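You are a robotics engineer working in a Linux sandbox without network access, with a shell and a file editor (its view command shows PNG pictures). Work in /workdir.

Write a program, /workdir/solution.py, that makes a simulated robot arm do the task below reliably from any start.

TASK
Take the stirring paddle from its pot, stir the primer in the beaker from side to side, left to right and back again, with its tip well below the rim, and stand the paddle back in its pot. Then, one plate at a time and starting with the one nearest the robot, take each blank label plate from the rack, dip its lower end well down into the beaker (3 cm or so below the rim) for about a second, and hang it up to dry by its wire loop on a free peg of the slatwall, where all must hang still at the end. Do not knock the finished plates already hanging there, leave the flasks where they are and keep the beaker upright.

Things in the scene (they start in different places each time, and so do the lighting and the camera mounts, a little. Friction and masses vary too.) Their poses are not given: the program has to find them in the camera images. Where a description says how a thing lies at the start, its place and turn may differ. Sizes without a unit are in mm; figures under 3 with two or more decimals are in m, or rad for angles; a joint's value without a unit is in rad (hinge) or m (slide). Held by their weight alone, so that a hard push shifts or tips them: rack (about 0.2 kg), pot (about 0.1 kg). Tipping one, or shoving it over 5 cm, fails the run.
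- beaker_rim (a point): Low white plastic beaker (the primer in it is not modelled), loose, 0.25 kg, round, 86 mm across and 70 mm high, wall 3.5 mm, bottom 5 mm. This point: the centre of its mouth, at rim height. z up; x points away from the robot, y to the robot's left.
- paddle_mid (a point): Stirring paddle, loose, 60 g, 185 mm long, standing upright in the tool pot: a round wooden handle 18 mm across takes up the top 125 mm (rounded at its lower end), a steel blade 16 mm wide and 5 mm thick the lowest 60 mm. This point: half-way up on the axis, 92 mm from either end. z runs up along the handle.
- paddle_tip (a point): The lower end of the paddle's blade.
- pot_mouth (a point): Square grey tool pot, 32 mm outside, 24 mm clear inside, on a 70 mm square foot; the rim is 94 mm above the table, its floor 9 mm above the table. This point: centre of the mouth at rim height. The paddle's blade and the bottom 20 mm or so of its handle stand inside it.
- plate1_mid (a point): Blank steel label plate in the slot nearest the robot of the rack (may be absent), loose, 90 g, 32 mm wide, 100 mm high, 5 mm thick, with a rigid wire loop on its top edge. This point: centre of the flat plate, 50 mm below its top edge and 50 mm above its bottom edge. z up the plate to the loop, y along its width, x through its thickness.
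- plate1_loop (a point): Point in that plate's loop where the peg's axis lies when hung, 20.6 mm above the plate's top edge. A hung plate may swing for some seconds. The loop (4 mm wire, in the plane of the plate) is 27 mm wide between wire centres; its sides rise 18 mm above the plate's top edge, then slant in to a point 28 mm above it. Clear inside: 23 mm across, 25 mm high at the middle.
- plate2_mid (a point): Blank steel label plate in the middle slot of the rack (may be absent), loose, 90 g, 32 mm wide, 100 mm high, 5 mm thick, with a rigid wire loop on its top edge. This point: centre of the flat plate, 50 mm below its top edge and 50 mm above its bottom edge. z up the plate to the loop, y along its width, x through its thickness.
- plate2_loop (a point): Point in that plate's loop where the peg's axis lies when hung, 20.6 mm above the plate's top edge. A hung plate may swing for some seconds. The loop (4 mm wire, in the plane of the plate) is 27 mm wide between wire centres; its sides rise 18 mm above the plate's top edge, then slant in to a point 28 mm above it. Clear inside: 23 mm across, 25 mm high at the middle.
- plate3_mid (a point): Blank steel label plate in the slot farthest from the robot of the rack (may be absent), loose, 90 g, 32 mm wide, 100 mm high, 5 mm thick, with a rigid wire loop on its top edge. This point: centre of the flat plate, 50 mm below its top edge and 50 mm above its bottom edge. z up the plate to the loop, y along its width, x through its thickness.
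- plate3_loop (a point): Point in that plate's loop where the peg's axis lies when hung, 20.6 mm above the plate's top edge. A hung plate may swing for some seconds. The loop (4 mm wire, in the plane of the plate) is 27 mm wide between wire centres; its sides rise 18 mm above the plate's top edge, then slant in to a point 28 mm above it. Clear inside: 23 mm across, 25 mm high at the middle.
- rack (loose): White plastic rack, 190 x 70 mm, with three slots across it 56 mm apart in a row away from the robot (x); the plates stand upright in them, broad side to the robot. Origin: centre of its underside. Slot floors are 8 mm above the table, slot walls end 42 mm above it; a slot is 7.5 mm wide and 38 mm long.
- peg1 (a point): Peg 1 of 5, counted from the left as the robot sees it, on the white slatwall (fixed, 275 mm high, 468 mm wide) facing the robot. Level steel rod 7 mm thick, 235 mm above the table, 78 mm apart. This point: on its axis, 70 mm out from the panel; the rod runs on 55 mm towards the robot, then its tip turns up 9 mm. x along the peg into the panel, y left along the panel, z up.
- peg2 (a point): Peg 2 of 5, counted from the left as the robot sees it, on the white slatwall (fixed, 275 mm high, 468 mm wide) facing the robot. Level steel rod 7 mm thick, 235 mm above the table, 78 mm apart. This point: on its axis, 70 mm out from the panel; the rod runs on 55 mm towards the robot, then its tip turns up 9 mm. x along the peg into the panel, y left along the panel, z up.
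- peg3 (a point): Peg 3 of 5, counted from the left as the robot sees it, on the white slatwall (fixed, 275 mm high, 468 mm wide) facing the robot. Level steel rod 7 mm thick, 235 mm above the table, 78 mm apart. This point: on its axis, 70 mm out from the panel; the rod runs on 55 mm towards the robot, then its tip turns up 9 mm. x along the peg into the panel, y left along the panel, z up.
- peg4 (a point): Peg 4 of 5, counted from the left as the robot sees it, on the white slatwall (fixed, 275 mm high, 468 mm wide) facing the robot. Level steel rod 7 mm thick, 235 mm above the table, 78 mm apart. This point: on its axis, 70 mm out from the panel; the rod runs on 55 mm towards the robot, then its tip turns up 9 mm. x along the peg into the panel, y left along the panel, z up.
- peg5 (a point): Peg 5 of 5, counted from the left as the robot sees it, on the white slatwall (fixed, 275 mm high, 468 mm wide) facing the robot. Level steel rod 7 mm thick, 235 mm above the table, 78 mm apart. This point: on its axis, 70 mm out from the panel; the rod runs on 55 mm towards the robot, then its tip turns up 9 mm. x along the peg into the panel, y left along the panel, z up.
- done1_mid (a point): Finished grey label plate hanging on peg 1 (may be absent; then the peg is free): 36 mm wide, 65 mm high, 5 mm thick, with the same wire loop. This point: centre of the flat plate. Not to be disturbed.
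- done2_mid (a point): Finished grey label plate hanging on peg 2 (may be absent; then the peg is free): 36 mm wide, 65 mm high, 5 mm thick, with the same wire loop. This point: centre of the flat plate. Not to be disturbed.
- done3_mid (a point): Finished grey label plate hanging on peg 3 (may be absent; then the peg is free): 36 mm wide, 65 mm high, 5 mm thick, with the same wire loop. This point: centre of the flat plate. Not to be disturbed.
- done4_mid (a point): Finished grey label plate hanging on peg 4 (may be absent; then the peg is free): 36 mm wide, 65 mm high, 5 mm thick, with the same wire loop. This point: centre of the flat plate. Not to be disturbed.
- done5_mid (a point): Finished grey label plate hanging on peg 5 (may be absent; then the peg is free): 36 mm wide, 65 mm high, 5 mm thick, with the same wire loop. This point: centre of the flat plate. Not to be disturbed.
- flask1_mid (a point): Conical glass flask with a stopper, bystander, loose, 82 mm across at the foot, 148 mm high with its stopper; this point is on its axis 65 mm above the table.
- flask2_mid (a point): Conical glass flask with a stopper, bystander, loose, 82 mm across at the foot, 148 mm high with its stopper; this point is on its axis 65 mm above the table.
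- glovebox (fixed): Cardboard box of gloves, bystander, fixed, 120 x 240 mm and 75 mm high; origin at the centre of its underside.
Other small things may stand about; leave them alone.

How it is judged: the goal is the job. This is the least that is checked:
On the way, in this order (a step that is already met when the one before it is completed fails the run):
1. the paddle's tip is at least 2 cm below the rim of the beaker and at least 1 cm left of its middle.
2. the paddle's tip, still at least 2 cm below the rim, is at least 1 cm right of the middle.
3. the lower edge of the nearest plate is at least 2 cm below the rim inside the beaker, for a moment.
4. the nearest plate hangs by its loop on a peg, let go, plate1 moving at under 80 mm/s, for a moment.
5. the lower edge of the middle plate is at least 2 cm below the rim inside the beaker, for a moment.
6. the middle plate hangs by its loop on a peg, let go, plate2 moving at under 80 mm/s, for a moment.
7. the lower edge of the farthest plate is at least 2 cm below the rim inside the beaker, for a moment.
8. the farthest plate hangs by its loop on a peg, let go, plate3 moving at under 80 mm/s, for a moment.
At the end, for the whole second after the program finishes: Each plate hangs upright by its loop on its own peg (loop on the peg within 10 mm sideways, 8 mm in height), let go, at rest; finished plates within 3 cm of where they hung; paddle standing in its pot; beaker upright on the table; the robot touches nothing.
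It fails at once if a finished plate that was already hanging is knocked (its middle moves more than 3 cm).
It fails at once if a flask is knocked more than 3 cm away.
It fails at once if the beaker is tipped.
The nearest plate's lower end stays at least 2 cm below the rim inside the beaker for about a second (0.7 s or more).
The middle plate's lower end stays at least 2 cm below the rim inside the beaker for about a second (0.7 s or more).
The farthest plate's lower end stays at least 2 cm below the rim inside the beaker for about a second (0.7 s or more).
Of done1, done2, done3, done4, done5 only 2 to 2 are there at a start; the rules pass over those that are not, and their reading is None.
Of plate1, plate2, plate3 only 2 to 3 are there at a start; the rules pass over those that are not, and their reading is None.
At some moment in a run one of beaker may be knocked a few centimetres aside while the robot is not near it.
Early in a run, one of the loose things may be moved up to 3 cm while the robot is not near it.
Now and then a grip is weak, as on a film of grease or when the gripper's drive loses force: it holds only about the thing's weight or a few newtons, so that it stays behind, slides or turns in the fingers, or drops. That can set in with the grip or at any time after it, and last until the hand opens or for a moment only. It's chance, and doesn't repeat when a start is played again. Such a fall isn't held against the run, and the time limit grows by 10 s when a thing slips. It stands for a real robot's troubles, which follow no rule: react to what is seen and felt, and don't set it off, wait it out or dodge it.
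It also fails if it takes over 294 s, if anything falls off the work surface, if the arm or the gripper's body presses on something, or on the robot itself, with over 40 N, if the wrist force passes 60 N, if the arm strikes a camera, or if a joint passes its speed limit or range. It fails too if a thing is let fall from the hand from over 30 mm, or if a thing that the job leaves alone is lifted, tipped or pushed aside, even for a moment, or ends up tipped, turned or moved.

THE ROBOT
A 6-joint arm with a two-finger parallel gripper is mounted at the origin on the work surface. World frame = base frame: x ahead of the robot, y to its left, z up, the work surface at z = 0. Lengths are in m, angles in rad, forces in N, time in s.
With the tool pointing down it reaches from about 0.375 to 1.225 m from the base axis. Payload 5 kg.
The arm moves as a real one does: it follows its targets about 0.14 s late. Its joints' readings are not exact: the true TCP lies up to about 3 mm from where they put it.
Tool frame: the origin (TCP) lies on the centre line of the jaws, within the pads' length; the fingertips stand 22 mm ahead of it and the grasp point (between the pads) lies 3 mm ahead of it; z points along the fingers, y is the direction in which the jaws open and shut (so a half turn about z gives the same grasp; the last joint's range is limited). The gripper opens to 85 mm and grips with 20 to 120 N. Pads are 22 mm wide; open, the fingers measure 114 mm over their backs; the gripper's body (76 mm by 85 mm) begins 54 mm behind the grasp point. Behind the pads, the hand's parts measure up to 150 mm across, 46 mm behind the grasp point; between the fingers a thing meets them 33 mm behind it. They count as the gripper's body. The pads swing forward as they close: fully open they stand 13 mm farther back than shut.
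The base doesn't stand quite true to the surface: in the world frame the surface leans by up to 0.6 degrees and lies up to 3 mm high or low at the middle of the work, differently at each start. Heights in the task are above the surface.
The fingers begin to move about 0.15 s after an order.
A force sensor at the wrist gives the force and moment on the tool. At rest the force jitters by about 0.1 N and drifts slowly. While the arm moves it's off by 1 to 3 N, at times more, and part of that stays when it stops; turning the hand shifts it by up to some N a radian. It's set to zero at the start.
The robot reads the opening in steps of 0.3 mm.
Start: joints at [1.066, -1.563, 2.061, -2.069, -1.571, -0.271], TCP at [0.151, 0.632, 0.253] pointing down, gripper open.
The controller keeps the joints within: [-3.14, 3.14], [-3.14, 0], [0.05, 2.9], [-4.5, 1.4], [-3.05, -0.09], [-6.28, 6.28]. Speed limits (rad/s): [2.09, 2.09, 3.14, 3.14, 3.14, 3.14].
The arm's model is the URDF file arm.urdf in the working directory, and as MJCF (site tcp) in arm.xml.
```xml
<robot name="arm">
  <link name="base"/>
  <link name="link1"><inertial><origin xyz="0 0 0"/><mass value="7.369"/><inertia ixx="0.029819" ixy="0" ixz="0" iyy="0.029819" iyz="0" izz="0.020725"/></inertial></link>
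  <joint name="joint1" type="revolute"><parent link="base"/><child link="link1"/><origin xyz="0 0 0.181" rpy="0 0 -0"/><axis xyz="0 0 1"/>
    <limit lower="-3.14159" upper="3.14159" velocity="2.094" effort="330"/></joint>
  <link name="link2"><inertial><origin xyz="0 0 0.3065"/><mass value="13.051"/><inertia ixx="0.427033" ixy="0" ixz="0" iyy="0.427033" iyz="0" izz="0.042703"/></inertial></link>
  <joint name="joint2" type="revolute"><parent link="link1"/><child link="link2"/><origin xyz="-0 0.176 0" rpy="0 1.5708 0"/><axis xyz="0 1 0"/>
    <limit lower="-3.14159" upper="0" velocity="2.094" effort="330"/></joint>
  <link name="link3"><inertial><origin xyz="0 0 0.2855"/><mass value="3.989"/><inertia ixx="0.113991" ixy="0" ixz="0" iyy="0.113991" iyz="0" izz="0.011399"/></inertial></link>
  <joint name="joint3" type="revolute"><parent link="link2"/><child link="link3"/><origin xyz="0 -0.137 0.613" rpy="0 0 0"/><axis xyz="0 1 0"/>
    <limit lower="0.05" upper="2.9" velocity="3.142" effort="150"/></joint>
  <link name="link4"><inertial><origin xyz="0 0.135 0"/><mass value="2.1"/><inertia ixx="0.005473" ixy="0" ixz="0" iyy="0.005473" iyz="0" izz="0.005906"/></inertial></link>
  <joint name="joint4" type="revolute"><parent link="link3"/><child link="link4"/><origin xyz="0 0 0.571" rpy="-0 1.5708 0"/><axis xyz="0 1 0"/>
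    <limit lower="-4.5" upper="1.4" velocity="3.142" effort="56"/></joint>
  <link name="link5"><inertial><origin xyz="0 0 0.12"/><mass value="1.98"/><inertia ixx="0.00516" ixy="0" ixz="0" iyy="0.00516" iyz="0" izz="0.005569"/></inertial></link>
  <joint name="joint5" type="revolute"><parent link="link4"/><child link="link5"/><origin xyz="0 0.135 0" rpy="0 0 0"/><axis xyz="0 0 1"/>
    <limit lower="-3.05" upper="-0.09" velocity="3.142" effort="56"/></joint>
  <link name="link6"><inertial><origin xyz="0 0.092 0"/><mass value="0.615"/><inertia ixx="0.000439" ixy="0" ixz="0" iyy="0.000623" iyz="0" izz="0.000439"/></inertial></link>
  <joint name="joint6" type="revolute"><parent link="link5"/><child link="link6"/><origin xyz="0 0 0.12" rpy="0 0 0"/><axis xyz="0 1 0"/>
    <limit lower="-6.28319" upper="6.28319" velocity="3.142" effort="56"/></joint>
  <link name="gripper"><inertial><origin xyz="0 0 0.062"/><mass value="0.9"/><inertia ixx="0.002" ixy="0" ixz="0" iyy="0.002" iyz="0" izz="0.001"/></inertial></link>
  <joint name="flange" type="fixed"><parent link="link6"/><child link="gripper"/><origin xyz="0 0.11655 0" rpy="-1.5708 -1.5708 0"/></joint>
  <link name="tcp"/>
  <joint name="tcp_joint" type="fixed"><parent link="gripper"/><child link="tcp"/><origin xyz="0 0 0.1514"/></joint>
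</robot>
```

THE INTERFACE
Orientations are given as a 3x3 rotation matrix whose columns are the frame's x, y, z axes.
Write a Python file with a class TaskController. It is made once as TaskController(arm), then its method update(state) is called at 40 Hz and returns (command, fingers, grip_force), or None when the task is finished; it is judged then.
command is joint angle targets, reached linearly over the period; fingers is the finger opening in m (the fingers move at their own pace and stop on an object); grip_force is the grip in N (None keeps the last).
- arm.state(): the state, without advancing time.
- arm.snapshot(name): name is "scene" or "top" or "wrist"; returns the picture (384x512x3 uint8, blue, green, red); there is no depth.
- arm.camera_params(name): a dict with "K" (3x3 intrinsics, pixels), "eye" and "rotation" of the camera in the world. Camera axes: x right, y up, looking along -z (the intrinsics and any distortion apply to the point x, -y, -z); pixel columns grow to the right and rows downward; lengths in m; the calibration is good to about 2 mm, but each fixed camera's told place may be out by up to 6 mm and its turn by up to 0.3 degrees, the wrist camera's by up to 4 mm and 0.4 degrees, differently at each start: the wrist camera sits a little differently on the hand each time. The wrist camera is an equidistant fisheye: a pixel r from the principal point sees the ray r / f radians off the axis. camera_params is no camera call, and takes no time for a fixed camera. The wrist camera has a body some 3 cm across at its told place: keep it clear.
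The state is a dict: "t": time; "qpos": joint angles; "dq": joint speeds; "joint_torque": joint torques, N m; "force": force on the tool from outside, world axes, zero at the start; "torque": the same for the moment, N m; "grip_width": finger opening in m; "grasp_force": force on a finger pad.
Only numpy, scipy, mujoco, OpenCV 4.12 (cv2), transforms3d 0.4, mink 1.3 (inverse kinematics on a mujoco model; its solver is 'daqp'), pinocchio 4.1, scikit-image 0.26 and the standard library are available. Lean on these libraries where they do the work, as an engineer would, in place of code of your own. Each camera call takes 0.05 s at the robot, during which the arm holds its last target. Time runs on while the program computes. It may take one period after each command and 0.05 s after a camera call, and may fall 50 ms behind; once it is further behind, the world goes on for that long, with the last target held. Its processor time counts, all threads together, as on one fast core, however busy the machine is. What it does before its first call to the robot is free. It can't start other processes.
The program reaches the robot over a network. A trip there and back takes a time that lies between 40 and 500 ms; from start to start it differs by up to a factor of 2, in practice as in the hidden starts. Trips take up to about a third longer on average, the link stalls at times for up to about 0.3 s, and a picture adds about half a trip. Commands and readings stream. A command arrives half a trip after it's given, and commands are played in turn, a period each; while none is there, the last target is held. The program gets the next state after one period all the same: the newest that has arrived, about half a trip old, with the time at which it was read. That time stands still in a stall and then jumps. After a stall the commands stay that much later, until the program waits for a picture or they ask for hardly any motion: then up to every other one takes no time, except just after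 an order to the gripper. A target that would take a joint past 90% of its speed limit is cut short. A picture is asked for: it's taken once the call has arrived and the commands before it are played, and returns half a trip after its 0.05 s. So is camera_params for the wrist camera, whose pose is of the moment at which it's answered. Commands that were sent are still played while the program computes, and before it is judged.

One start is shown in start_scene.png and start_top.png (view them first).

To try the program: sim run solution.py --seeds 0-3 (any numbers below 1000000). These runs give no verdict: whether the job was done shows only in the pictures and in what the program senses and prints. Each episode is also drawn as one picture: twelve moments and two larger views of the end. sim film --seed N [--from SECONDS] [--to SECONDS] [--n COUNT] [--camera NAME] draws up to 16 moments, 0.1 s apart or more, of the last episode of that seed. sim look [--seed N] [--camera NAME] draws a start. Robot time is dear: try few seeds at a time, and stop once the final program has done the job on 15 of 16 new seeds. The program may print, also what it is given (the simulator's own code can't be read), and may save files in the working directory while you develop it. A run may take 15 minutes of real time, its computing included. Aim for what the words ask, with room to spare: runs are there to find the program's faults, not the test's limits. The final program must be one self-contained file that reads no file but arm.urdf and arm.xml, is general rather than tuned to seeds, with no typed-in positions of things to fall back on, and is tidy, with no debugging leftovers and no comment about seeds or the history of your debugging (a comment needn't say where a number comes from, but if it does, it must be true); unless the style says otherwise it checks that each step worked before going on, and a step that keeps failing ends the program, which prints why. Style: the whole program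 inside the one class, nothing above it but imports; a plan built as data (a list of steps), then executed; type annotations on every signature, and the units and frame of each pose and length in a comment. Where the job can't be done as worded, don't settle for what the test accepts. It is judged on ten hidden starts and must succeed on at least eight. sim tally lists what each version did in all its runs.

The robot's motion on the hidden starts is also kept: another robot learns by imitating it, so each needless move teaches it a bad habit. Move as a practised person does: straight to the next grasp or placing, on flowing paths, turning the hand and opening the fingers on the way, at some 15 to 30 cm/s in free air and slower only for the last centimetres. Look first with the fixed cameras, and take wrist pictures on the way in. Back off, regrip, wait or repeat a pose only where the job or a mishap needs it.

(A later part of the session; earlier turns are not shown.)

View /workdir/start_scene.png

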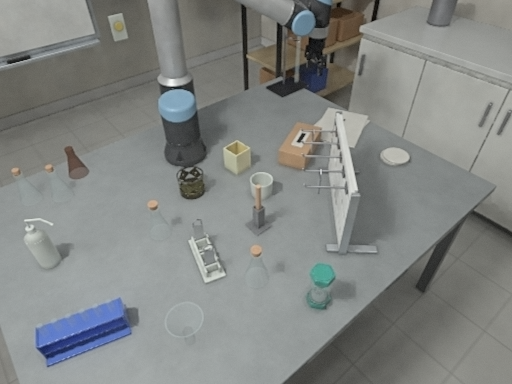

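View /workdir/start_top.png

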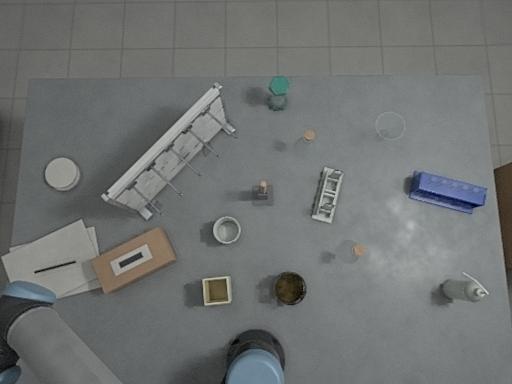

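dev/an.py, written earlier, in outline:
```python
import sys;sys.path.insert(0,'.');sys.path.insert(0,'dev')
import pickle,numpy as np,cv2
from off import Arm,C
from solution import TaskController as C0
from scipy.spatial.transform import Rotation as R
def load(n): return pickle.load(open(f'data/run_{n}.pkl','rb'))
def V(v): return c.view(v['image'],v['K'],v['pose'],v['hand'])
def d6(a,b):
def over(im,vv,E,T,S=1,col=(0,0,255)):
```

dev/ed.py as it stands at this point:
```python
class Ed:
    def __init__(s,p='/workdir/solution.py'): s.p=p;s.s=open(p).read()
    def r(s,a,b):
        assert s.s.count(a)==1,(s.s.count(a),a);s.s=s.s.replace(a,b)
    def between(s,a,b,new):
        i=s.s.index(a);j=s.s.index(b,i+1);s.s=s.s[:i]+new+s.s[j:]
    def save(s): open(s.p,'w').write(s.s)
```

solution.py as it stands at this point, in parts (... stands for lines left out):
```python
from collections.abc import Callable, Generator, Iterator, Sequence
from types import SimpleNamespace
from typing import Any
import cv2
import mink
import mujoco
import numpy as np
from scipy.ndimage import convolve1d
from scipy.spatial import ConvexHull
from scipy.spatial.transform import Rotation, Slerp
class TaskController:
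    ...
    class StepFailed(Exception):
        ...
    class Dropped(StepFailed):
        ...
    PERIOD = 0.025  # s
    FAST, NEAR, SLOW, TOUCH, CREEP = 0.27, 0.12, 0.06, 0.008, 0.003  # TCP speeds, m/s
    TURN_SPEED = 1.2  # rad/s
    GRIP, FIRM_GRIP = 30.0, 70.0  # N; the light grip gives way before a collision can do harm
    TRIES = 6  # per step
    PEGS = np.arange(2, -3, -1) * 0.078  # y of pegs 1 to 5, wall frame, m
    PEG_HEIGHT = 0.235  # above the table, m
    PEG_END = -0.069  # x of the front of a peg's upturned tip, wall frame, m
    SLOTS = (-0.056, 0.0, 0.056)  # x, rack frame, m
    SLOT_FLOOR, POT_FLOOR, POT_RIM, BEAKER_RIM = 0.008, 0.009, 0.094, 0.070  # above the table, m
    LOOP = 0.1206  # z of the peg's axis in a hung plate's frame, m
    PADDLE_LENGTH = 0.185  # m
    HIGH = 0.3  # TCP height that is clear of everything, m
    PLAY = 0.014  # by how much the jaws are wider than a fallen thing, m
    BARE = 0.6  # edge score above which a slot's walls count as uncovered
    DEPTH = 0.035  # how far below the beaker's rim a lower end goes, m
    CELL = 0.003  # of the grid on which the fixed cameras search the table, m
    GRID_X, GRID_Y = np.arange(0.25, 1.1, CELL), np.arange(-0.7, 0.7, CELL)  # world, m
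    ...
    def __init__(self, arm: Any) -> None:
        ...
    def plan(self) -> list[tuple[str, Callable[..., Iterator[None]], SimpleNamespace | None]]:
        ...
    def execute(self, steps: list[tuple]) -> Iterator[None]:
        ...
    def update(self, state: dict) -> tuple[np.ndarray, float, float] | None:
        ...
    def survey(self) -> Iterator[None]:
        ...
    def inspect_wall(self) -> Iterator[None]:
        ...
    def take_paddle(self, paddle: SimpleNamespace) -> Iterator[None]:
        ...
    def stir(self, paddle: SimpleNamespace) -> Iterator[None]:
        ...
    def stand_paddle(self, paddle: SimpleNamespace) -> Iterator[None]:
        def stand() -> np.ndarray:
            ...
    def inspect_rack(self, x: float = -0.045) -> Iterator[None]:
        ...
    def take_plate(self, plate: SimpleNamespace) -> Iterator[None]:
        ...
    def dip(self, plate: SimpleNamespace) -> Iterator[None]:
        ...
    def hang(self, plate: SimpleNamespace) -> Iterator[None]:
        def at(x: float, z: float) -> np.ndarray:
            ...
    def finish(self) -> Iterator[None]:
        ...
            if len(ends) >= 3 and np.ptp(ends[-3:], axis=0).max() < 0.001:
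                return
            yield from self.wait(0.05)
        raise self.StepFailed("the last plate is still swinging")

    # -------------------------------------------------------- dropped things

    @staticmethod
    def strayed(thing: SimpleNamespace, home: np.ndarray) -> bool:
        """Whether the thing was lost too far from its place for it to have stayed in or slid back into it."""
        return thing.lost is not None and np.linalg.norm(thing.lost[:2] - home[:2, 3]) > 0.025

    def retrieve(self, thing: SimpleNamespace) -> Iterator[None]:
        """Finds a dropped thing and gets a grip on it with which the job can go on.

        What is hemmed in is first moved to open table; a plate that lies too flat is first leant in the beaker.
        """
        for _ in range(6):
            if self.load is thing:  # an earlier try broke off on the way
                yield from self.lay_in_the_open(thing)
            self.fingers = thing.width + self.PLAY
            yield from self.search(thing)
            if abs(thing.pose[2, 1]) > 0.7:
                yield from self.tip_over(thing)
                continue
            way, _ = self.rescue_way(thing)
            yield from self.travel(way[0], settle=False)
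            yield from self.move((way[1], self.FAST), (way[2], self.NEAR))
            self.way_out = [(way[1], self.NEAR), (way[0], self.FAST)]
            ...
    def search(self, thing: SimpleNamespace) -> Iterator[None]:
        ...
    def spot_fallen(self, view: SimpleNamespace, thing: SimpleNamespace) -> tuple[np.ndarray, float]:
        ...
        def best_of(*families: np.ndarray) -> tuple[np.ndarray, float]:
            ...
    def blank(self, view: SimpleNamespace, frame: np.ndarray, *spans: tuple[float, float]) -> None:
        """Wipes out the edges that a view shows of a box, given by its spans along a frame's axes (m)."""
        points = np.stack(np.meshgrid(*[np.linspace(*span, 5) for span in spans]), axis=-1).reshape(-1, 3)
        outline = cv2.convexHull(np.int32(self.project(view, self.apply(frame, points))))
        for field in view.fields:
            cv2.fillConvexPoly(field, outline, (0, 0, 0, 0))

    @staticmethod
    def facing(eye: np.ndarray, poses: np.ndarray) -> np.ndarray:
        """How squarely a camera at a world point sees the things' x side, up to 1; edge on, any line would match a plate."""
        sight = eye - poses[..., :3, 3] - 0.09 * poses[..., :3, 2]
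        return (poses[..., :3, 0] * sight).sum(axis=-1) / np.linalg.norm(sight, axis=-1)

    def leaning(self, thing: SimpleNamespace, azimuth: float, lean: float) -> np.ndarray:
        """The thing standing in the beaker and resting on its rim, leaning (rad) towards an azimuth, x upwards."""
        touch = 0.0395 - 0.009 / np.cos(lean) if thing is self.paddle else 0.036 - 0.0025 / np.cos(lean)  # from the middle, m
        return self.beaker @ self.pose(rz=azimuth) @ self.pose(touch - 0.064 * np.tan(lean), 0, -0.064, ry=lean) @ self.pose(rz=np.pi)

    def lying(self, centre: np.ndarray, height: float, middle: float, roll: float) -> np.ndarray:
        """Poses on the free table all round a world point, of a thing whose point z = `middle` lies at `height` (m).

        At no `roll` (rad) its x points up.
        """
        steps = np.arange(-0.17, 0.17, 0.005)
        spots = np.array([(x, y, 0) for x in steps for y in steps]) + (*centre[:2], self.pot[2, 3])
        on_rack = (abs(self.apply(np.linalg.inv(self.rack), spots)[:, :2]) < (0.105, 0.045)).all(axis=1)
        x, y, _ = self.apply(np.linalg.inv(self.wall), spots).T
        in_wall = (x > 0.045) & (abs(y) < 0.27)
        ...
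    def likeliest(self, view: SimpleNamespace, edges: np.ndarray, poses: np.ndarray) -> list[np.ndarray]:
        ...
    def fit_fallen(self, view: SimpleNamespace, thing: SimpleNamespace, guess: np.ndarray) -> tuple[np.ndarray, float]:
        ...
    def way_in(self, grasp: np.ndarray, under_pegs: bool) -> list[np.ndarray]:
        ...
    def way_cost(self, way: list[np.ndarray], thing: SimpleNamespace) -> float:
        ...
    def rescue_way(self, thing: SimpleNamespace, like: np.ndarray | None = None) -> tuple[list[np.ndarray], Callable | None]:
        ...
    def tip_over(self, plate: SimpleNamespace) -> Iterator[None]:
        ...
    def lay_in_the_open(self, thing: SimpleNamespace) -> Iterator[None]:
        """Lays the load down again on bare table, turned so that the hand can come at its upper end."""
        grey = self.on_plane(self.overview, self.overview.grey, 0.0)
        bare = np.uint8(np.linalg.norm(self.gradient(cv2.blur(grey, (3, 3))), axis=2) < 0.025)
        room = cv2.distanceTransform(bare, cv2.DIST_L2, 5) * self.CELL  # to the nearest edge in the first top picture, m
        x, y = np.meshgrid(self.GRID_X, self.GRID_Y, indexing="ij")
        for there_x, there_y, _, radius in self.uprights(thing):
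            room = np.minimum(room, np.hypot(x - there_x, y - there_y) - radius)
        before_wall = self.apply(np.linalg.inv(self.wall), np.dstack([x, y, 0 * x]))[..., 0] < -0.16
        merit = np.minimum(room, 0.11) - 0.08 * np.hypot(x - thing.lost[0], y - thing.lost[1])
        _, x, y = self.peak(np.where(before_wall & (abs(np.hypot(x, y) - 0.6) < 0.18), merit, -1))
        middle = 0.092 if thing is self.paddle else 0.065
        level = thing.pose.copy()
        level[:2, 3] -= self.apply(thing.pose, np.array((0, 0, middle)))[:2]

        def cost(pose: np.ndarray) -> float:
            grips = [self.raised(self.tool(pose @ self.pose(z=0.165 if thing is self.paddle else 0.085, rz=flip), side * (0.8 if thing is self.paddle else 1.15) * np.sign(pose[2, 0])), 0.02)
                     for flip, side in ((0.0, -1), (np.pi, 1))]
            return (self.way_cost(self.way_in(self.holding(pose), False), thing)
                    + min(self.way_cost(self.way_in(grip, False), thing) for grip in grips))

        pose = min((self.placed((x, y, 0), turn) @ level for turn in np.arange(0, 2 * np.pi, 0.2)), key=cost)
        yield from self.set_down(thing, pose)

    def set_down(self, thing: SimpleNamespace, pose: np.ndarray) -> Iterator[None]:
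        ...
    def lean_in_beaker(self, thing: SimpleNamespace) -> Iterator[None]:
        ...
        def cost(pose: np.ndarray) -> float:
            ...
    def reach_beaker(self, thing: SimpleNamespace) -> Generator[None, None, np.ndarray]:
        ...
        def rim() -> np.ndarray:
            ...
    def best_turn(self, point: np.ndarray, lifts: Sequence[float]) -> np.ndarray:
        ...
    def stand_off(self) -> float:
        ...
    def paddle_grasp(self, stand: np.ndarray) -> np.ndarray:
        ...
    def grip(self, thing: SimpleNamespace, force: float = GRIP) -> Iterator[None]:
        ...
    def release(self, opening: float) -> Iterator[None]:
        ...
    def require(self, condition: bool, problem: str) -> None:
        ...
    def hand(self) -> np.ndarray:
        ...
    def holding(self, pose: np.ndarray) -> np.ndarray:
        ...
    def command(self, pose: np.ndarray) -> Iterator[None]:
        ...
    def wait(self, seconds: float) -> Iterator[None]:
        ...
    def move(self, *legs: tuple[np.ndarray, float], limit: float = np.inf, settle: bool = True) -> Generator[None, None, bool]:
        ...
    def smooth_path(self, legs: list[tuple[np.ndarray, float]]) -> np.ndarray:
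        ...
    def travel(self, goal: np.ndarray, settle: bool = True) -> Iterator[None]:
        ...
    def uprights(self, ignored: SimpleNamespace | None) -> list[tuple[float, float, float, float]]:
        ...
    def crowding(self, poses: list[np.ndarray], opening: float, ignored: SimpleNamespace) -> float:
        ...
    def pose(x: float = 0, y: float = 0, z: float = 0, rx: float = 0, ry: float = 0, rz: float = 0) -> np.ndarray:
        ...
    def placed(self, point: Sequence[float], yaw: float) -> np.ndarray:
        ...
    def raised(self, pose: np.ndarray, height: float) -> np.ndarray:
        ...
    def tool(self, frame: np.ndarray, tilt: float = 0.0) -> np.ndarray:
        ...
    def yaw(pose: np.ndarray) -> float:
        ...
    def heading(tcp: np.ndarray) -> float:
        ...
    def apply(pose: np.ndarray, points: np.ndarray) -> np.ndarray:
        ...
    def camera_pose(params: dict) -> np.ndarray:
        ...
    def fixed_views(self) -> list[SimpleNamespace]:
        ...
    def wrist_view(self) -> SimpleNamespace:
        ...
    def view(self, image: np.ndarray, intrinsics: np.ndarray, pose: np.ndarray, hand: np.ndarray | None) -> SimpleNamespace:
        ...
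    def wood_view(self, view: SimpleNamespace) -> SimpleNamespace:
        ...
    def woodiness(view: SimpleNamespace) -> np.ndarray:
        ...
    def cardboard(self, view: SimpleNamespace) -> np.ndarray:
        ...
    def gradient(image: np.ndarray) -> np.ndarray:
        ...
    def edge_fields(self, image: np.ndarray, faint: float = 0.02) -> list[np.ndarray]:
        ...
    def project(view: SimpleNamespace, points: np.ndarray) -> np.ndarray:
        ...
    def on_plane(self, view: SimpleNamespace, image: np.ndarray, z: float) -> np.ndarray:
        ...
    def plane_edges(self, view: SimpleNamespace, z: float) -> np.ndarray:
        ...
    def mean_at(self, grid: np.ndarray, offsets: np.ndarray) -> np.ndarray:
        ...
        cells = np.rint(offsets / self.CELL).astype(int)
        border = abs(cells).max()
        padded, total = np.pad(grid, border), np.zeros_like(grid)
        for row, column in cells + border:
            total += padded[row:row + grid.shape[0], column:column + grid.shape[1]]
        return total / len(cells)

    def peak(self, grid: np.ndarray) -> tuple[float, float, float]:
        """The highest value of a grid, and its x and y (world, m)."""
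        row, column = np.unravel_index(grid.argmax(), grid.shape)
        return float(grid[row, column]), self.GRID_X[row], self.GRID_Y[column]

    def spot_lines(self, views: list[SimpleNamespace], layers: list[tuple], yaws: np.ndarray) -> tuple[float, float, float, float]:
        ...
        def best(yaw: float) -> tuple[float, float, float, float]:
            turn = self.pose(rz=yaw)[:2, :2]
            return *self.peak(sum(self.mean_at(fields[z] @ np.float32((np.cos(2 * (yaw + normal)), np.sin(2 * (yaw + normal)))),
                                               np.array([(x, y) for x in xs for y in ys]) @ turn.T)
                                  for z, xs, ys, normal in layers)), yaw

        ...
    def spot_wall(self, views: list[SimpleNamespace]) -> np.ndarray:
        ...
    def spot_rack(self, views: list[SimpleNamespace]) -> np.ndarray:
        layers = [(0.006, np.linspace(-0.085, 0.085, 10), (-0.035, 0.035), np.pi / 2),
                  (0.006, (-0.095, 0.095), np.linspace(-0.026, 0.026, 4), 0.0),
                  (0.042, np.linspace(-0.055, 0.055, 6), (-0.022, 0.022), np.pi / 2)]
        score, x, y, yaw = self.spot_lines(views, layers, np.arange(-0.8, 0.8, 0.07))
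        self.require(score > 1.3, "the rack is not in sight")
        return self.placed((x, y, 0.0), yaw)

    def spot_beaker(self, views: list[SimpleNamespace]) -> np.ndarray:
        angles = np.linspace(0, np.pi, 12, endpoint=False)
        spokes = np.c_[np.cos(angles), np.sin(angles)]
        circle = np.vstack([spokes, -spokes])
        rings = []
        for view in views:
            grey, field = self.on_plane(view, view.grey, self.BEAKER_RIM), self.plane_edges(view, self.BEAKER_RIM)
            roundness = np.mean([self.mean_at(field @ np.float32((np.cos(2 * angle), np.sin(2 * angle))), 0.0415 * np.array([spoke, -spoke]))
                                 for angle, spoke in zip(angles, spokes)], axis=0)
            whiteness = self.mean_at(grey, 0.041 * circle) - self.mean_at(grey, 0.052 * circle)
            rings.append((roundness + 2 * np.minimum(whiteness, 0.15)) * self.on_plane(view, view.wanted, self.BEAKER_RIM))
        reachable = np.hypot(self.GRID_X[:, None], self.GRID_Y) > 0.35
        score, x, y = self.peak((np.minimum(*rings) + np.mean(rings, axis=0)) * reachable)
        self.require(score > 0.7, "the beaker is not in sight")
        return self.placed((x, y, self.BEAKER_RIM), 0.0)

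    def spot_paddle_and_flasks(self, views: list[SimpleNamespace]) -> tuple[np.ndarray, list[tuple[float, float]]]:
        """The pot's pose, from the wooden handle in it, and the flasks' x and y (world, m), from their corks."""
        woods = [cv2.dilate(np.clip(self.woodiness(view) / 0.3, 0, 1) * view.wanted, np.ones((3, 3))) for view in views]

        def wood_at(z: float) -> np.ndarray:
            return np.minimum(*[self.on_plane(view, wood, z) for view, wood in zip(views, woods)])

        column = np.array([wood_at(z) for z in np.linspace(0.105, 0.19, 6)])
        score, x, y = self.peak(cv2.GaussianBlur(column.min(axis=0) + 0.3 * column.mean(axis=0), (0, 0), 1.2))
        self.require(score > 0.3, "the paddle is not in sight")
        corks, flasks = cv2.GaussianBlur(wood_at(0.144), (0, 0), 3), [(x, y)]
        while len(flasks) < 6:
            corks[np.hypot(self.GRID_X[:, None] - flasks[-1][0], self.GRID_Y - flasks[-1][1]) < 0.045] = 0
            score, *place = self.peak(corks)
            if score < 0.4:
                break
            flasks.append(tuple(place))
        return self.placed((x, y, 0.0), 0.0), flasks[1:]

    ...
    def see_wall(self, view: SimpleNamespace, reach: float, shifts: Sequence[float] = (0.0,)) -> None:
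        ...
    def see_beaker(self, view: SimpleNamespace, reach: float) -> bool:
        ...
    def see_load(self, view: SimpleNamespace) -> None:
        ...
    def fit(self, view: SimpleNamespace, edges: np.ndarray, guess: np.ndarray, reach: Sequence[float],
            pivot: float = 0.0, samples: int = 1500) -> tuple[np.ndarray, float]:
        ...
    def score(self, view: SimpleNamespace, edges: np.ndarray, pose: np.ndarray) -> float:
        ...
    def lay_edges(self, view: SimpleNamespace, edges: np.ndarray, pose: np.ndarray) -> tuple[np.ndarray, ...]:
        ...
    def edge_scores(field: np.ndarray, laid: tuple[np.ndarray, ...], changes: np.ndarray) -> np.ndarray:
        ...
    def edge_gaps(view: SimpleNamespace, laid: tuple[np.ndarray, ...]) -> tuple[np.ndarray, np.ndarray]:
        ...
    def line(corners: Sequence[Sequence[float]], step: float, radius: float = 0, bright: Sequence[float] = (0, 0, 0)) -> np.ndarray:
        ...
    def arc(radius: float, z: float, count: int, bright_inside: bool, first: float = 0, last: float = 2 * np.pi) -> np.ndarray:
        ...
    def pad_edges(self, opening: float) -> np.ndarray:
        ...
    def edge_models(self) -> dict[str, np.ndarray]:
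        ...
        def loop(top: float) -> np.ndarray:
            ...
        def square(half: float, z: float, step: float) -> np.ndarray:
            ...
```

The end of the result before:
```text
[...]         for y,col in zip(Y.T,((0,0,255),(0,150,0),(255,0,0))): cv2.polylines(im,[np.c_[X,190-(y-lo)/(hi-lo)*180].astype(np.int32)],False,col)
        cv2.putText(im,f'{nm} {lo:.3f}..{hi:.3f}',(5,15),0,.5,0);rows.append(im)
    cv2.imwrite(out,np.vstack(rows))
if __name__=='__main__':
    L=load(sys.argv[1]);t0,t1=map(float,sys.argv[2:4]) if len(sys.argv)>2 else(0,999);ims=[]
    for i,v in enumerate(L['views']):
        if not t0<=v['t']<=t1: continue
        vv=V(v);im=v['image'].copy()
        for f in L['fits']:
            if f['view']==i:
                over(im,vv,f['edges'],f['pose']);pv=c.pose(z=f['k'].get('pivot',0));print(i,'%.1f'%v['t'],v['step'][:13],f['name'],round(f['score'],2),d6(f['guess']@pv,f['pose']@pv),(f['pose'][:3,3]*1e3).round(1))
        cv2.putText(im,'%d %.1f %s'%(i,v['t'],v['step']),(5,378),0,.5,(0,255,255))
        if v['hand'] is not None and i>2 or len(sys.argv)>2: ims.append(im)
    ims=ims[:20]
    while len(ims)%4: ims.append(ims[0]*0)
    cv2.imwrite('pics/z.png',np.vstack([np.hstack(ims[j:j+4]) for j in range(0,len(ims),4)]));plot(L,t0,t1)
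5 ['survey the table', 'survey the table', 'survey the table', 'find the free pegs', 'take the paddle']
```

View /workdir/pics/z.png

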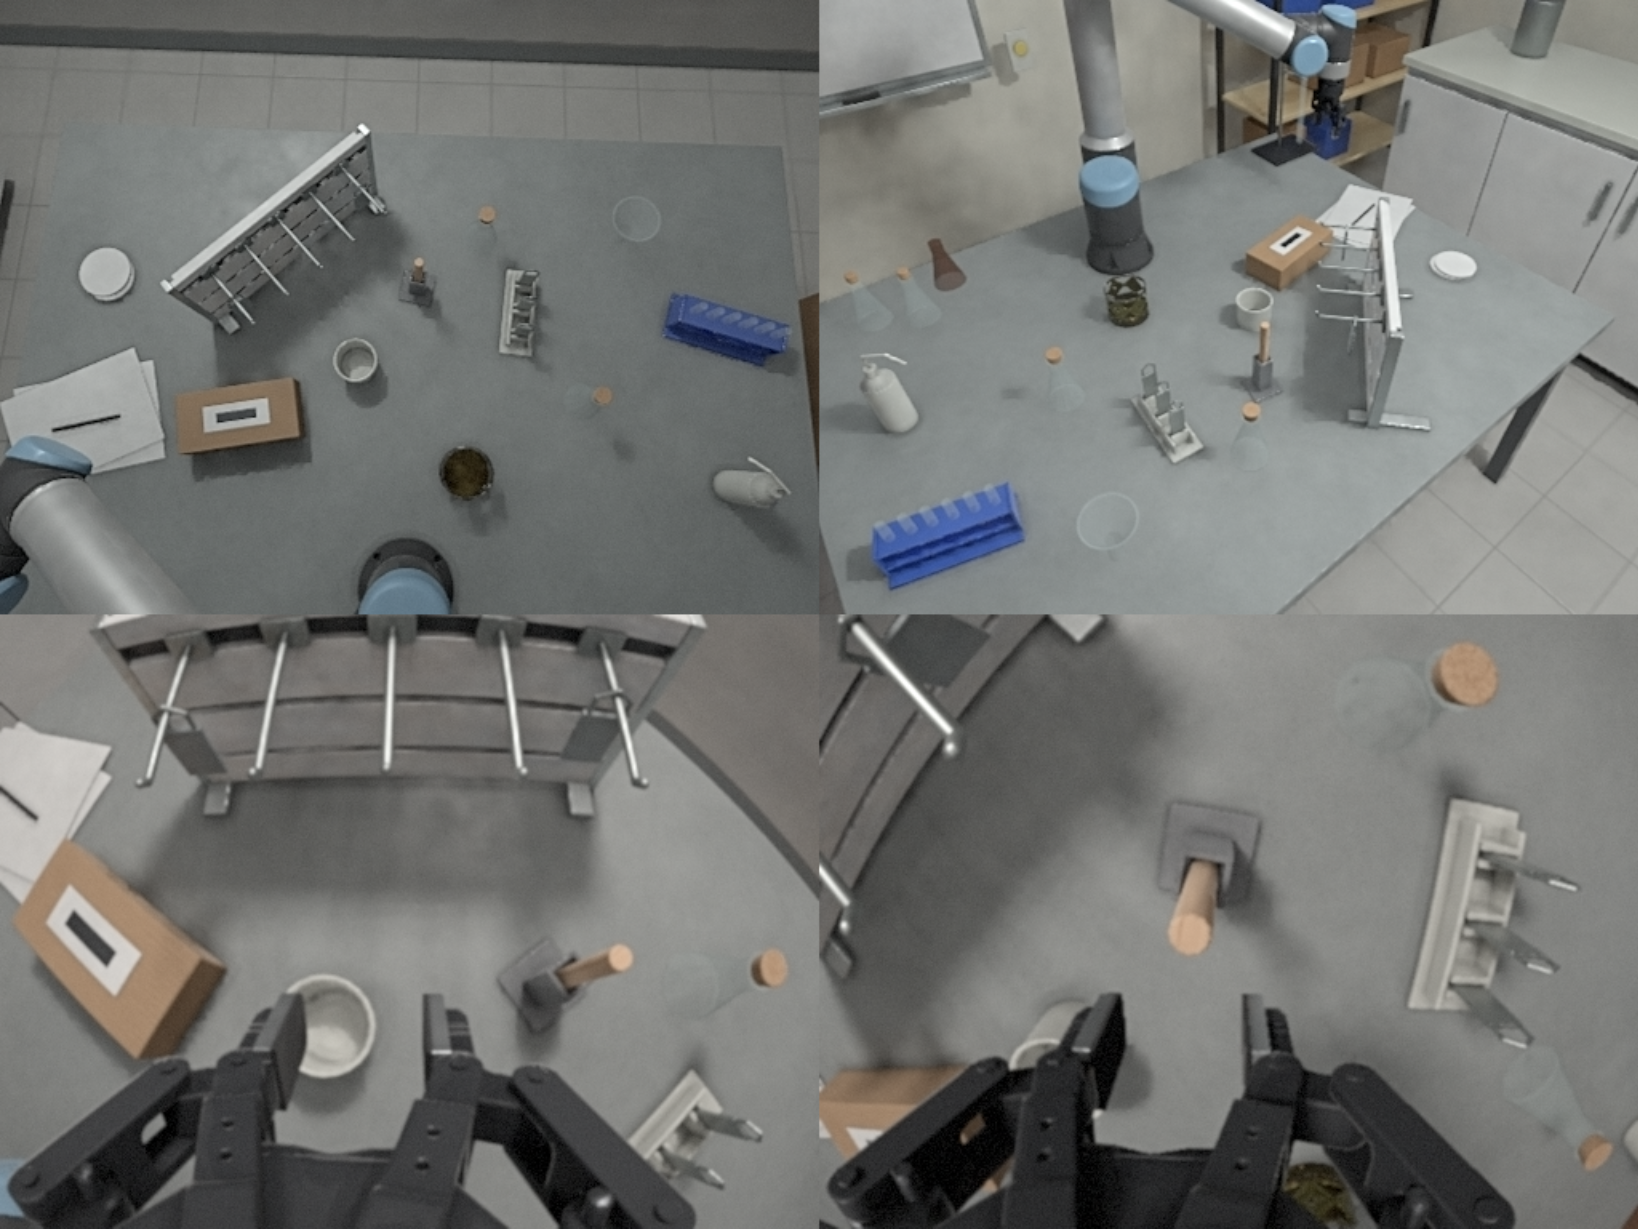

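```bash
cd /workdir && cat > dev/starts.py <<'E'
from an import *
import glob
def starts():
    out=[]
    for i in range(24):
        d=pickle.load(open(f'data/s{i}.pkl','rb'));out.append((f's{i}',d))
    base=out[0][1]
    for p in sorted(glob.glob('data/run_*')):
        n=p[9:-4]
        if int(n)<220900000 and int(n)>217000000: continue
        L=load(n);d=dict(base)
        for k,v in zip(('top','scene'),L['views']):
            d[k]=v['image'];d[k+'_p']=dict(K=v['K'],eye=v['pose'][:3,3],rotation=v['pose'][:3,:3]*(1,-1,-1))
        out.append((n,d))
    return out
if __name__=='__main__':
  for n,d in starts():
    k=C(Arm(d));list(k.survey());iw=np.linalg.inv(k.wall)
    print(n,'wall',k.wall[:2,3],round(k.yaw(k.wall),2),'rack',k.rack[:2,3],'beaker',k.beaker[:2,3],'pot',k.pot[:2,3],'bw',k.apply(iw,k.beaker[:3,3])[:2],np.array(k.mg).round(2),len(k.flasks))
E
python dev/starts.py
```

```text
s0 wall [0.604 0.194] 0.86 rack [ 0.541 -0.346] beaker [0.424 0.092] pot [ 0.616 -0.016] bw [-0.195  0.07 ] [2.21 1.44 0.6  0.19 1.97 1.15 1.13 0.84] 2
s1 wall [0.622 0.203] 0.63 rack [ 0.58  -0.229] beaker [ 0.466 -0.028] pot [ 0.577 -0.034] bw [-0.263 -0.093] [1.76 1.3  0.79 0.6  2.78 0.99 1.38 1.11] 4
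s2 wall [0.595 0.158] 0.63 rack [ 0.541 -0.298] beaker [0.448 0.044] pot [ 0.622 -0.178] bw [-0.186 -0.005] [2.45 1.82 1.04 0.27 3.37 1.05 1.97 1.05] 4
s3 wall [0.589 0.218] 0.77 rack [ 0.517 -0.181] beaker [0.424 0.131] pot [0.538 0.008] bw [-0.179  0.052] [2.76 1.91 0.84 0.21 3.07 1.18 1.8  0.78] 2
s4 wall [0.607 0.191] 0.63 rack [ 0.541 -0.259] beaker [0.436 0.086] pot [ 0.592 -0.013] bw [-0.2    0.017] [1.96 1.4  0.96 0.4  2.97 1.13 1.54 1.  ] 2
s5 wall [0.625 0.122] 0.72 rack [ 0.466 -0.343] beaker [ 0.409 -0.07 ] pot [ 0.616 -0.148] bw [-0.289 -0.   ] [2.53 1.84 0.73 0.29 2.98 1.29 1.95 0.88] 3
s6 wall [0.619 0.167] 0.68 rack [ 0.517 -0.217] beaker [0.424 0.017] pot [ 0.589 -0.055] bw [-0.246  0.006] [2.64 1.83 0.96 0.22 2.44 1.04 1.77 0.97] 3
s7 wall [0.634 0.212] 0.72 rack [ 0.529 -0.181] beaker [0.466 0.158] pot [ 0.625 -0.049] bw [-0.162  0.071] [1.7  1.24 0.75 0.28 2.82 1.18 1.35 0.85] 4
s8 wall [0.619 0.122] 0.81 rack [ 0.55  -0.238] beaker [0.454 0.059] pot [ 0.625 -0.016] bw [-0.159  0.077] [1.63 1.18 0.74 0.27 2.59 1.   1.73 0.83] 3
s9 wall [0.571 0.242] 0.81 rack [ 0.523 -0.343] beaker [0.421 0.125] pot [ 0.571 -0.079] bw [-0.188  0.029] [2.64 1.69 0.76 0.33 3.26 1.1  1.74 0.88] 4
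s10 wall [0.622 0.11 ] 0.68 rack [ 0.484 -0.331] beaker [0.454 0.044] pot [ 0.598 -0.073] bw [-0.172  0.054] [1.69 1.28 0.79 0.26 2.77 0.97 1.35 0.91] 2
s11 wall [0.592 0.263] 0.63 rack [ 0.52  -0.244] beaker [0.424 0.035] pot [ 0.619 -0.034] bw [-0.27  -0.084] [1.77 1.28 0.83 0.26 2.65 1.17 1.79 0.92] 4
s12 wall [0.628 0.233] 0.68 rack [ 0.529 -0.169] beaker [0.418 0.152] pot [ 0.502 -0.031] bw [-0.214  0.069] [2.65 1.74 0.78 0.4  2.9  1.26 1.82 0.86] 4
s13 wall [0.607 0.134] 0.68 rack [ 0.553 -0.292] beaker [0.466 0.017] pot [ 0.595 -0.136] bw [-0.183 -0.002] [1.86 1.59 0.81 0.26 2.34 0.96 1.81 0.83] 2
s14 wall [0.637 0.086] 0.86 rack [ 0.553 -0.385] beaker [ 0.427 -0.031] pot [ 0.592 -0.172] bw [-0.226  0.083] [2.81 1.88 0.61 0.29 2.42 1.   1.81 0.8 ] 2
s15 wall [0.577 0.197] 0.63 rack [ 0.544 -0.373] beaker [0.445 0.101] pot [ 0.529 -0.136] bw [-0.163  0.001] [2.35 1.88 0.63 0.23 2.37 1.01 1.84 0.78] 2
s16 wall [0.625 0.101] 0.72 rack [ 0.529 -0.373] beaker [ 0.487 -0.028] pot [ 0.538 -0.19 ] bw [-0.189 -0.005] [1.36 1.04 0.78 0.22 2.27 0.92 1.61 0.84] 4
s17 wall [0.607 0.233] 0.72 rack [ 0.55  -0.268] beaker [ 0.421 -0.022] pot [ 0.535 -0.067] bw [-0.308 -0.068] [2.36 1.61 0.64 0.25 1.93 1.05 1.33 0.78] 3
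s18 wall [0.604 0.26 ] 0.68 rack [ 0.538 -0.19 ] beaker [0.469 0.005] pot [ 0.592 -0.031] bw [-0.265 -0.113] [2.02 1.42 0.76 0.25 2.92 1.32 1.7  0.8 ] 2
s19 wall [0.586 0.236] 0.63 rack [ 0.496 -0.283] beaker [0.451 0.014] pot [ 0.484 -0.154] bw [-0.24  -0.099] [1.73 1.4  0.9  0.24 2.5  1.23 1.82 0.95] 3
s20 wall [0.616 0.263] 0.77 rack [ 0.559 -0.34 ] beaker [0.505 0.05 ] pot [ 0.571 -0.061] bw [-0.228 -0.076] [2.01 1.39 0.81 0.26 2.77 1.21 1.63 0.83] 2
s21 wall [0.619 0.179] 0.63 rack [ 0.583 -0.289] beaker [0.442 0.023] pot [ 0.616 -0.043] bw [-0.235 -0.021] [2.36 1.72 0.64 0.31 1.96 1.42 1.49 0.9 ] 3
s22 wall [0.571 0.23 ] 0.81 rack [ 0.544 -0.301] beaker [0.421 0.077] pot [ 0.553 -0.013] bw [-0.214  0.004] [2.63 1.86 0.78 0.28 2.69 1.11 1.73 0.75] 3
s23 wall [0.631 0.113] 0.68 rack [ 0.592 -0.313] beaker [ 0.481 -0.034] pot [ 0.655 -0.094] bw [-0.209 -0.02 ] [2.24 1.64 0.85 0.25 2.37 1.01 1.66 0.83] 3
220951444 wall [0.598 0.209] 0.72 rack [ 0.439 -0.304] beaker [0.454 0.197] pot [ 0.487 -0.085] bw [-0.116  0.087] [1.82 1.46 0.8  0.29 2.56 0.91 1.26 1.  ] 3
220951537 wall [0.592 0.266] 0.81 rack [ 0.517 -0.415] beaker [0.481 0.101] pot [ 0.565 -0.145] bw [-0.196 -0.032] [1.51 1.15 0.39 0.23 2.04 1.1  0.85 0.82] 3
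220951672 wall [0.619 0.23 ] 0.63 rack [ 0.538 -0.277] beaker [ 0.487 -0.01 ] pot [ 0.58 -0.1 ] bw [-0.249 -0.115] [1.63 1.34 0.66 0.19 2.43 0.98 0.96 0.77] 3
220951760 wall [0.655 0.17 ] 0.77 rack [ 0.547 -0.295] beaker [0.505 0.035] pot [ 0.646 -0.166] bw [-0.202  0.008] [1.85 1.32 0.87 0.32 3.06 0.97 2.   0.86] 2
221043670 wall [0.634 0.257] 0.68 rack [ 0.529 -0.349] beaker [ 0.421 -0.019] pot [ 0.562 -0.088] bw [-0.339 -0.081] [1.75 1.27 0.69 0.21 1.69 1.15 1.69 0.79] 3
221053717 wall [0.631 0.221] 0.77 rack [ 0.58  -0.217] beaker [0.64 0.65] pot [ 0.619 -0.001] bw [0.305 0.302] [2.04 1.38 0.74 0.19 2.26 1.02 1.07 0.97] 3
221080406 wall [0.622 0.152] 0.77 rack [ 0.541 -0.253] beaker [0.49  0.026] pot [ 0.592 -0.082] bw [-0.182  0.001] [2.46 1.71 0.92 0.33 3.23 1.23 1.72 0.97] 4
221088326 wall [0.586 0.233] 0.81 rack [ 0.526 -0.289] beaker [0.424 0.173] pot [0.604 0.029] bw [-0.155  0.077] [1.97 1.36 0.76 0.27 2.81 1.11 1.19 0.9 ] 3
```

```bash
cd /workdir/dev && python - <<'E'
from ed import Ed
e=Ed()
e.between("    def spot_beaker(", "    def spot_paddle_and_flasks(", '''    def spot_beaker(self, views: list[SimpleNamespace]) -> np.ndarray:
        """The beaker is a white ring at rim height, in reach and on the robot's side of the slatwall."""
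        angles = np.linspace(0, np.pi, 12, endpoint=False)
        spokes = np.c_[np.cos(angles), np.sin(angles)]
        circle = np.vstack([spokes, -spokes])
        rings = []
        for view in views:
            grey, field = self.on_plane(view, view.grey, self.BEAKER_RIM), self.plane_edges(view, self.BEAKER_RIM)
            roundness = np.mean([self.mean_at(field @ self.doubled(angle), 0.0415 * np.array([spoke, -spoke]))
                                 for angle, spoke in zip(angles, spokes)], axis=0)
            rim, outside, inside = (self.mean_at(grey, radius * circle) for radius in (0.041, 0.052, 0.033))
            ring = roundness + 2 * np.minimum(rim - outside, 0.15) + 2 * np.minimum(rim - inside, 0.1)
            rings.append(self.leeway(ring * self.on_plane(view, view.wanted, self.BEAKER_RIM)))
        in_reach = np.hypot(self.GRID_X[:, None], self.GRID_Y) > 0.35
        score, x, y = self.peak((np.minimum(*rings) + np.mean(rings, axis=0)) * (in_reach & self.before_wall(0.06)))
        self.require(score > 0.7, "the beaker is not in sight")
        return self.placed((x, y, self.BEAKER_RIM), 0.0)

''')
e.r('''    def peak(self''','''    @staticmethod
    def doubled(angle: float) -> np.ndarray:
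        """What `plane_edges` holds on a sharp edge whose normal has this direction (rad)."""
        return np.float32((np.cos(2 * angle), np.sin(2 * angle)))

    @staticmethod
    def leeway(grid: np.ndarray) -> np.ndarray:
        """Spreads one camera's peaks by the amount by which two cameras may disagree."""
        return 0.1 * grid + 0.9 * cv2.dilate(grid, cv2.getStructuringElement(cv2.MORPH_ELLIPSE, (7, 7)))

    def before_wall(self, margin: float) -> np.ndarray:
        """The cells that lie at least `margin` (m) nearer the robot than the row of the pegs' points."""
        offsets = (self.GRID_X[:, None] - self.wall[0, 3]) * self.wall[0, 0] + (self.GRID_Y - self.wall[1, 3]) * self.wall[1, 0]
        return offsets < -margin

    def peak(self''')
e.r("fields[z] @ np.float32((np.cos(2 * (yaw + normal)), np.sin(2 * (yaw + normal)))),","fields[z] @ self.doubled(yaw + normal),")
e.r('''        before_wall = self.apply(np.linalg.inv(self.wall), np.dstack([x, y, 0 * x]))[..., 0] < -0.16
''','')
e.r("np.where(before_wall &","np.where(self.before_wall(0.16) &")
e.r("view.wanted, np.ones((3, 3))) for view in views]","view.wanted, np.ones((5, 5))) for view in views]")
e.save()
E
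cd ..; python dev/starts.py
```

```text
s0 wall [0.604 0.194] 0.86 rack [ 0.541 -0.346] beaker [0.424 0.092] pot [ 0.616 -0.016] bw [-0.195  0.07 ] [2.21 1.44 0.73 0.25 1.97 1.15 1.88 1.08] 3
s1 wall [0.622 0.203] 0.63 rack [ 0.58  -0.229] beaker [ 0.466 -0.028] pot [0.268 0.092] bw [-0.263 -0.093] [1.76 1.3  0.87 0.85 2.78 0.99 2.3  0.96] 5
s2 wall [0.595 0.158] 0.63 rack [ 0.541 -0.298] beaker [0.451 0.047] pot [ 0.619 -0.181] bw [-0.182 -0.004] [2.45 1.82 1.14 0.46 3.37 1.05 2.36 1.  ] 4
s3 wall [0.589 0.218] 0.77 rack [ 0.517 -0.181] beaker [0.427 0.134] pot [0.535 0.005] bw [-0.175  0.052] [2.76 1.91 0.92 0.24 3.07 1.18 2.08 0.82] 3
s4 wall [0.607 0.191] 0.63 rack [ 0.541 -0.259] beaker [0.436 0.086] pot [ 0.589 -0.01 ] bw [-0.2    0.017] [1.96 1.4  1.   0.41 2.97 1.13 2.04 1.1 ] 3
s5 wall [0.625 0.122] 0.72 rack [ 0.466 -0.343] beaker [ 0.412 -0.067] pot [ 0.616 -0.151] bw [-0.285 -0.   ] [2.53 1.84 0.83 0.32 2.98 1.29 2.38 1.02] 3
s6 wall [0.619 0.167] 0.68 rack [ 0.517 -0.217] beaker [0.424 0.017] pot [ 0.586 -0.055] bw [-0.246  0.006] [2.64 1.83 1.13 0.27 2.44 1.04 2.26 0.93] 3
s7 wall [0.634 0.212] 0.72 rack [ 0.529 -0.181] beaker [0.466 0.158] pot [ 0.622 -0.049] bw [-0.162  0.071] [1.7  1.24 0.83 0.39 2.82 1.18 1.75 0.95] 4
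s8 wall [0.619 0.122] 0.81 rack [ 0.55  -0.238] beaker [0.454 0.059] pot [ 0.625 -0.019] bw [-0.159  0.077] [1.63 1.18 0.86 0.27 2.59 1.   2.26 0.96] 3
s9 wall [0.571 0.242] 0.81 rack [ 0.523 -0.343] beaker [0.421 0.125] pot [ 0.571 -0.079] bw [-0.188  0.029] [2.64 1.69 0.82 0.54 3.26 1.1  2.25 0.9 ] 4
s10 wall [0.622 0.11 ] 0.68 rack [ 0.484 -0.331] beaker [0.454 0.044] pot [ 0.595 -0.07 ] bw [-0.172  0.054] [1.69 1.28 0.91 0.28 2.77 0.97 1.87 0.81] 2
s11 wall [0.592 0.263] 0.63 rack [ 0.52  -0.244] beaker [0.424 0.035] pot [ 0.619 -0.031] bw [-0.27  -0.084] [1.77 1.28 0.91 0.32 2.65 1.17 2.24 1.17] 4
s12 wall [0.628 0.233] 0.68 rack [ 0.529 -0.169] beaker [0.418 0.152] pot [ 0.502 -0.031] bw [-0.214  0.069] [2.65 1.74 0.85 0.42 2.9  1.26 2.25 0.87] 4
s13 wall [0.607 0.134] 0.68 rack [ 0.553 -0.292] beaker [0.469 0.017] pot [ 0.592 -0.136] bw [-0.181 -0.004] [1.86 1.59 0.93 0.45 2.34 0.96 2.25 0.95] 2
s14 wall [0.637 0.086] 0.86 rack [ 0.553 -0.385] beaker [ 0.427 -0.031] pot [ 0.595 -0.172] bw [-0.226  0.083] [2.81 1.88 0.67 0.46 2.42 1.   1.99 0.83] 3
s15 wall [0.577 0.197] 0.63 rack [ 0.544 -0.373] beaker [0.448 0.098] pot [ 0.526 -0.136] bw [-0.163 -0.003] [2.35 1.88 0.72 0.3  2.37 1.01 2.1  0.89] 3
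s16 wall [0.625 0.101] 0.72 rack [ 0.529 -0.373] beaker [ 0.487 -0.028] pot [ 0.535 -0.19 ] bw [-0.189 -0.005] [1.36 1.04 1.   0.32 2.27 0.92 2.3  0.89] 5
s17 wall [0.607 0.233] 0.72 rack [ 0.55  -0.268] beaker [ 0.424 -0.022] pot [ 0.535 -0.067] bw [-0.306 -0.07 ] [2.36 1.61 0.75 0.26 1.93 1.05 2.01 0.9 ] 4
s18 wall [0.604 0.26 ] 0.68 rack [ 0.538 -0.19 ] beaker [0.469 0.005] pot [ 0.592 -0.031] bw [-0.265 -0.113] [2.02 1.42 0.87 0.31 2.92 1.32 2.11 1.13] 3
s19 wall [0.586 0.236] 0.63 rack [ 0.496 -0.283] beaker [0.448 0.014] pot [ 0.484 -0.154] bw [-0.243 -0.097] [1.73 1.4  1.13 0.35 2.5  1.23 2.24 0.82] 3
s20 wall [0.616 0.263] 0.77 rack [ 0.559 -0.34 ] beaker [0.502 0.05 ] pot [ 0.571 -0.061] bw [-0.23  -0.074] [2.01 1.39 0.94 0.54 2.77 1.21 2.12 1.05] 3
s21 wall [0.619 0.179] 0.63 rack [ 0.583 -0.289] beaker [0.439 0.023] pot [ 0.616 -0.043] bw [-0.237 -0.019] [2.36 1.72 0.74 0.36 1.96 1.42 2.24 0.83] 3
s22 wall [0.571 0.23 ] 0.81 rack [ 0.544 -0.301] beaker [0.424 0.08 ] pot [ 0.553 -0.013] bw [-0.21   0.004] [2.63 1.86 0.84 0.51 2.69 1.11 2.01 0.91] 3
s23 wall [0.631 0.113] 0.68 rack [ 0.592 -0.313] beaker [ 0.481 -0.034] pot [ 0.655 -0.094] bw [-0.209 -0.02 ] [2.24 1.64 1.01 0.42 2.37 1.01 2.06 1.04] 4
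220951444 wall [0.598 0.209] 0.72 rack [ 0.439 -0.304] beaker [0.451 0.197] pot [ 0.487 -0.085] bw [-0.118  0.088] [1.82 1.46 0.97 0.47 2.56 0.91 1.63 0.96] 3
220951537 wall [0.592 0.266] 0.81 rack [ 0.517 -0.415] beaker [0.478 0.107] pot [ 0.568 -0.145] bw [-0.194 -0.026] [1.51 1.15 0.58 0.26 2.04 1.1  2.09 1.12] 3
220951672 wall [0.619 0.23 ] 0.63 rack [ 0.538 -0.277] beaker [ 0.484 -0.013] pot [ 0.58  -0.103] bw [-0.253 -0.116] [1.63 1.34 0.77 0.27 2.43 0.98 1.58 0.92] 4
220951760 wall [0.655 0.17 ] 0.77 rack [ 0.547 -0.295] beaker [0.505 0.035] pot [ 0.646 -0.166] bw [-0.202  0.008] [1.85 1.32 0.95 0.48 3.06 0.97 2.4  0.91] 2
221043670 wall [0.634 0.257] 0.68 rack [ 0.529 -0.349] beaker [ 0.421 -0.019] pot [ 0.562 -0.088] bw [-0.339 -0.081] [1.75 1.27 0.8  0.25 1.69 1.15 2.17 0.89] 3
221053717 wall [0.631 0.221] 0.77 rack [ 0.58  -0.217] beaker [0.442 0.125] pot [ 0.619 -0.001] bw [-0.203  0.063] [2.04 1.38 0.91 0.31 2.26 1.02 2.15 0.92] 3
221080406 wall [0.622 0.152] 0.77 rack [ 0.541 -0.253] beaker [0.49  0.026] pot [ 0.592 -0.082] bw [-0.182  0.001] [2.46 1.71 1.09 0.54 3.23 1.23 2.17 0.9 ] 4
221088326 wall [0.586 0.233] 0.81 rack [ 0.526 -0.289] beaker [0.43  0.167] pot [0.601 0.029] bw [-0.155  0.068] [1.97 1.36 0.87 0.27 2.81 1.11 1.52 1.  ] 3
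```

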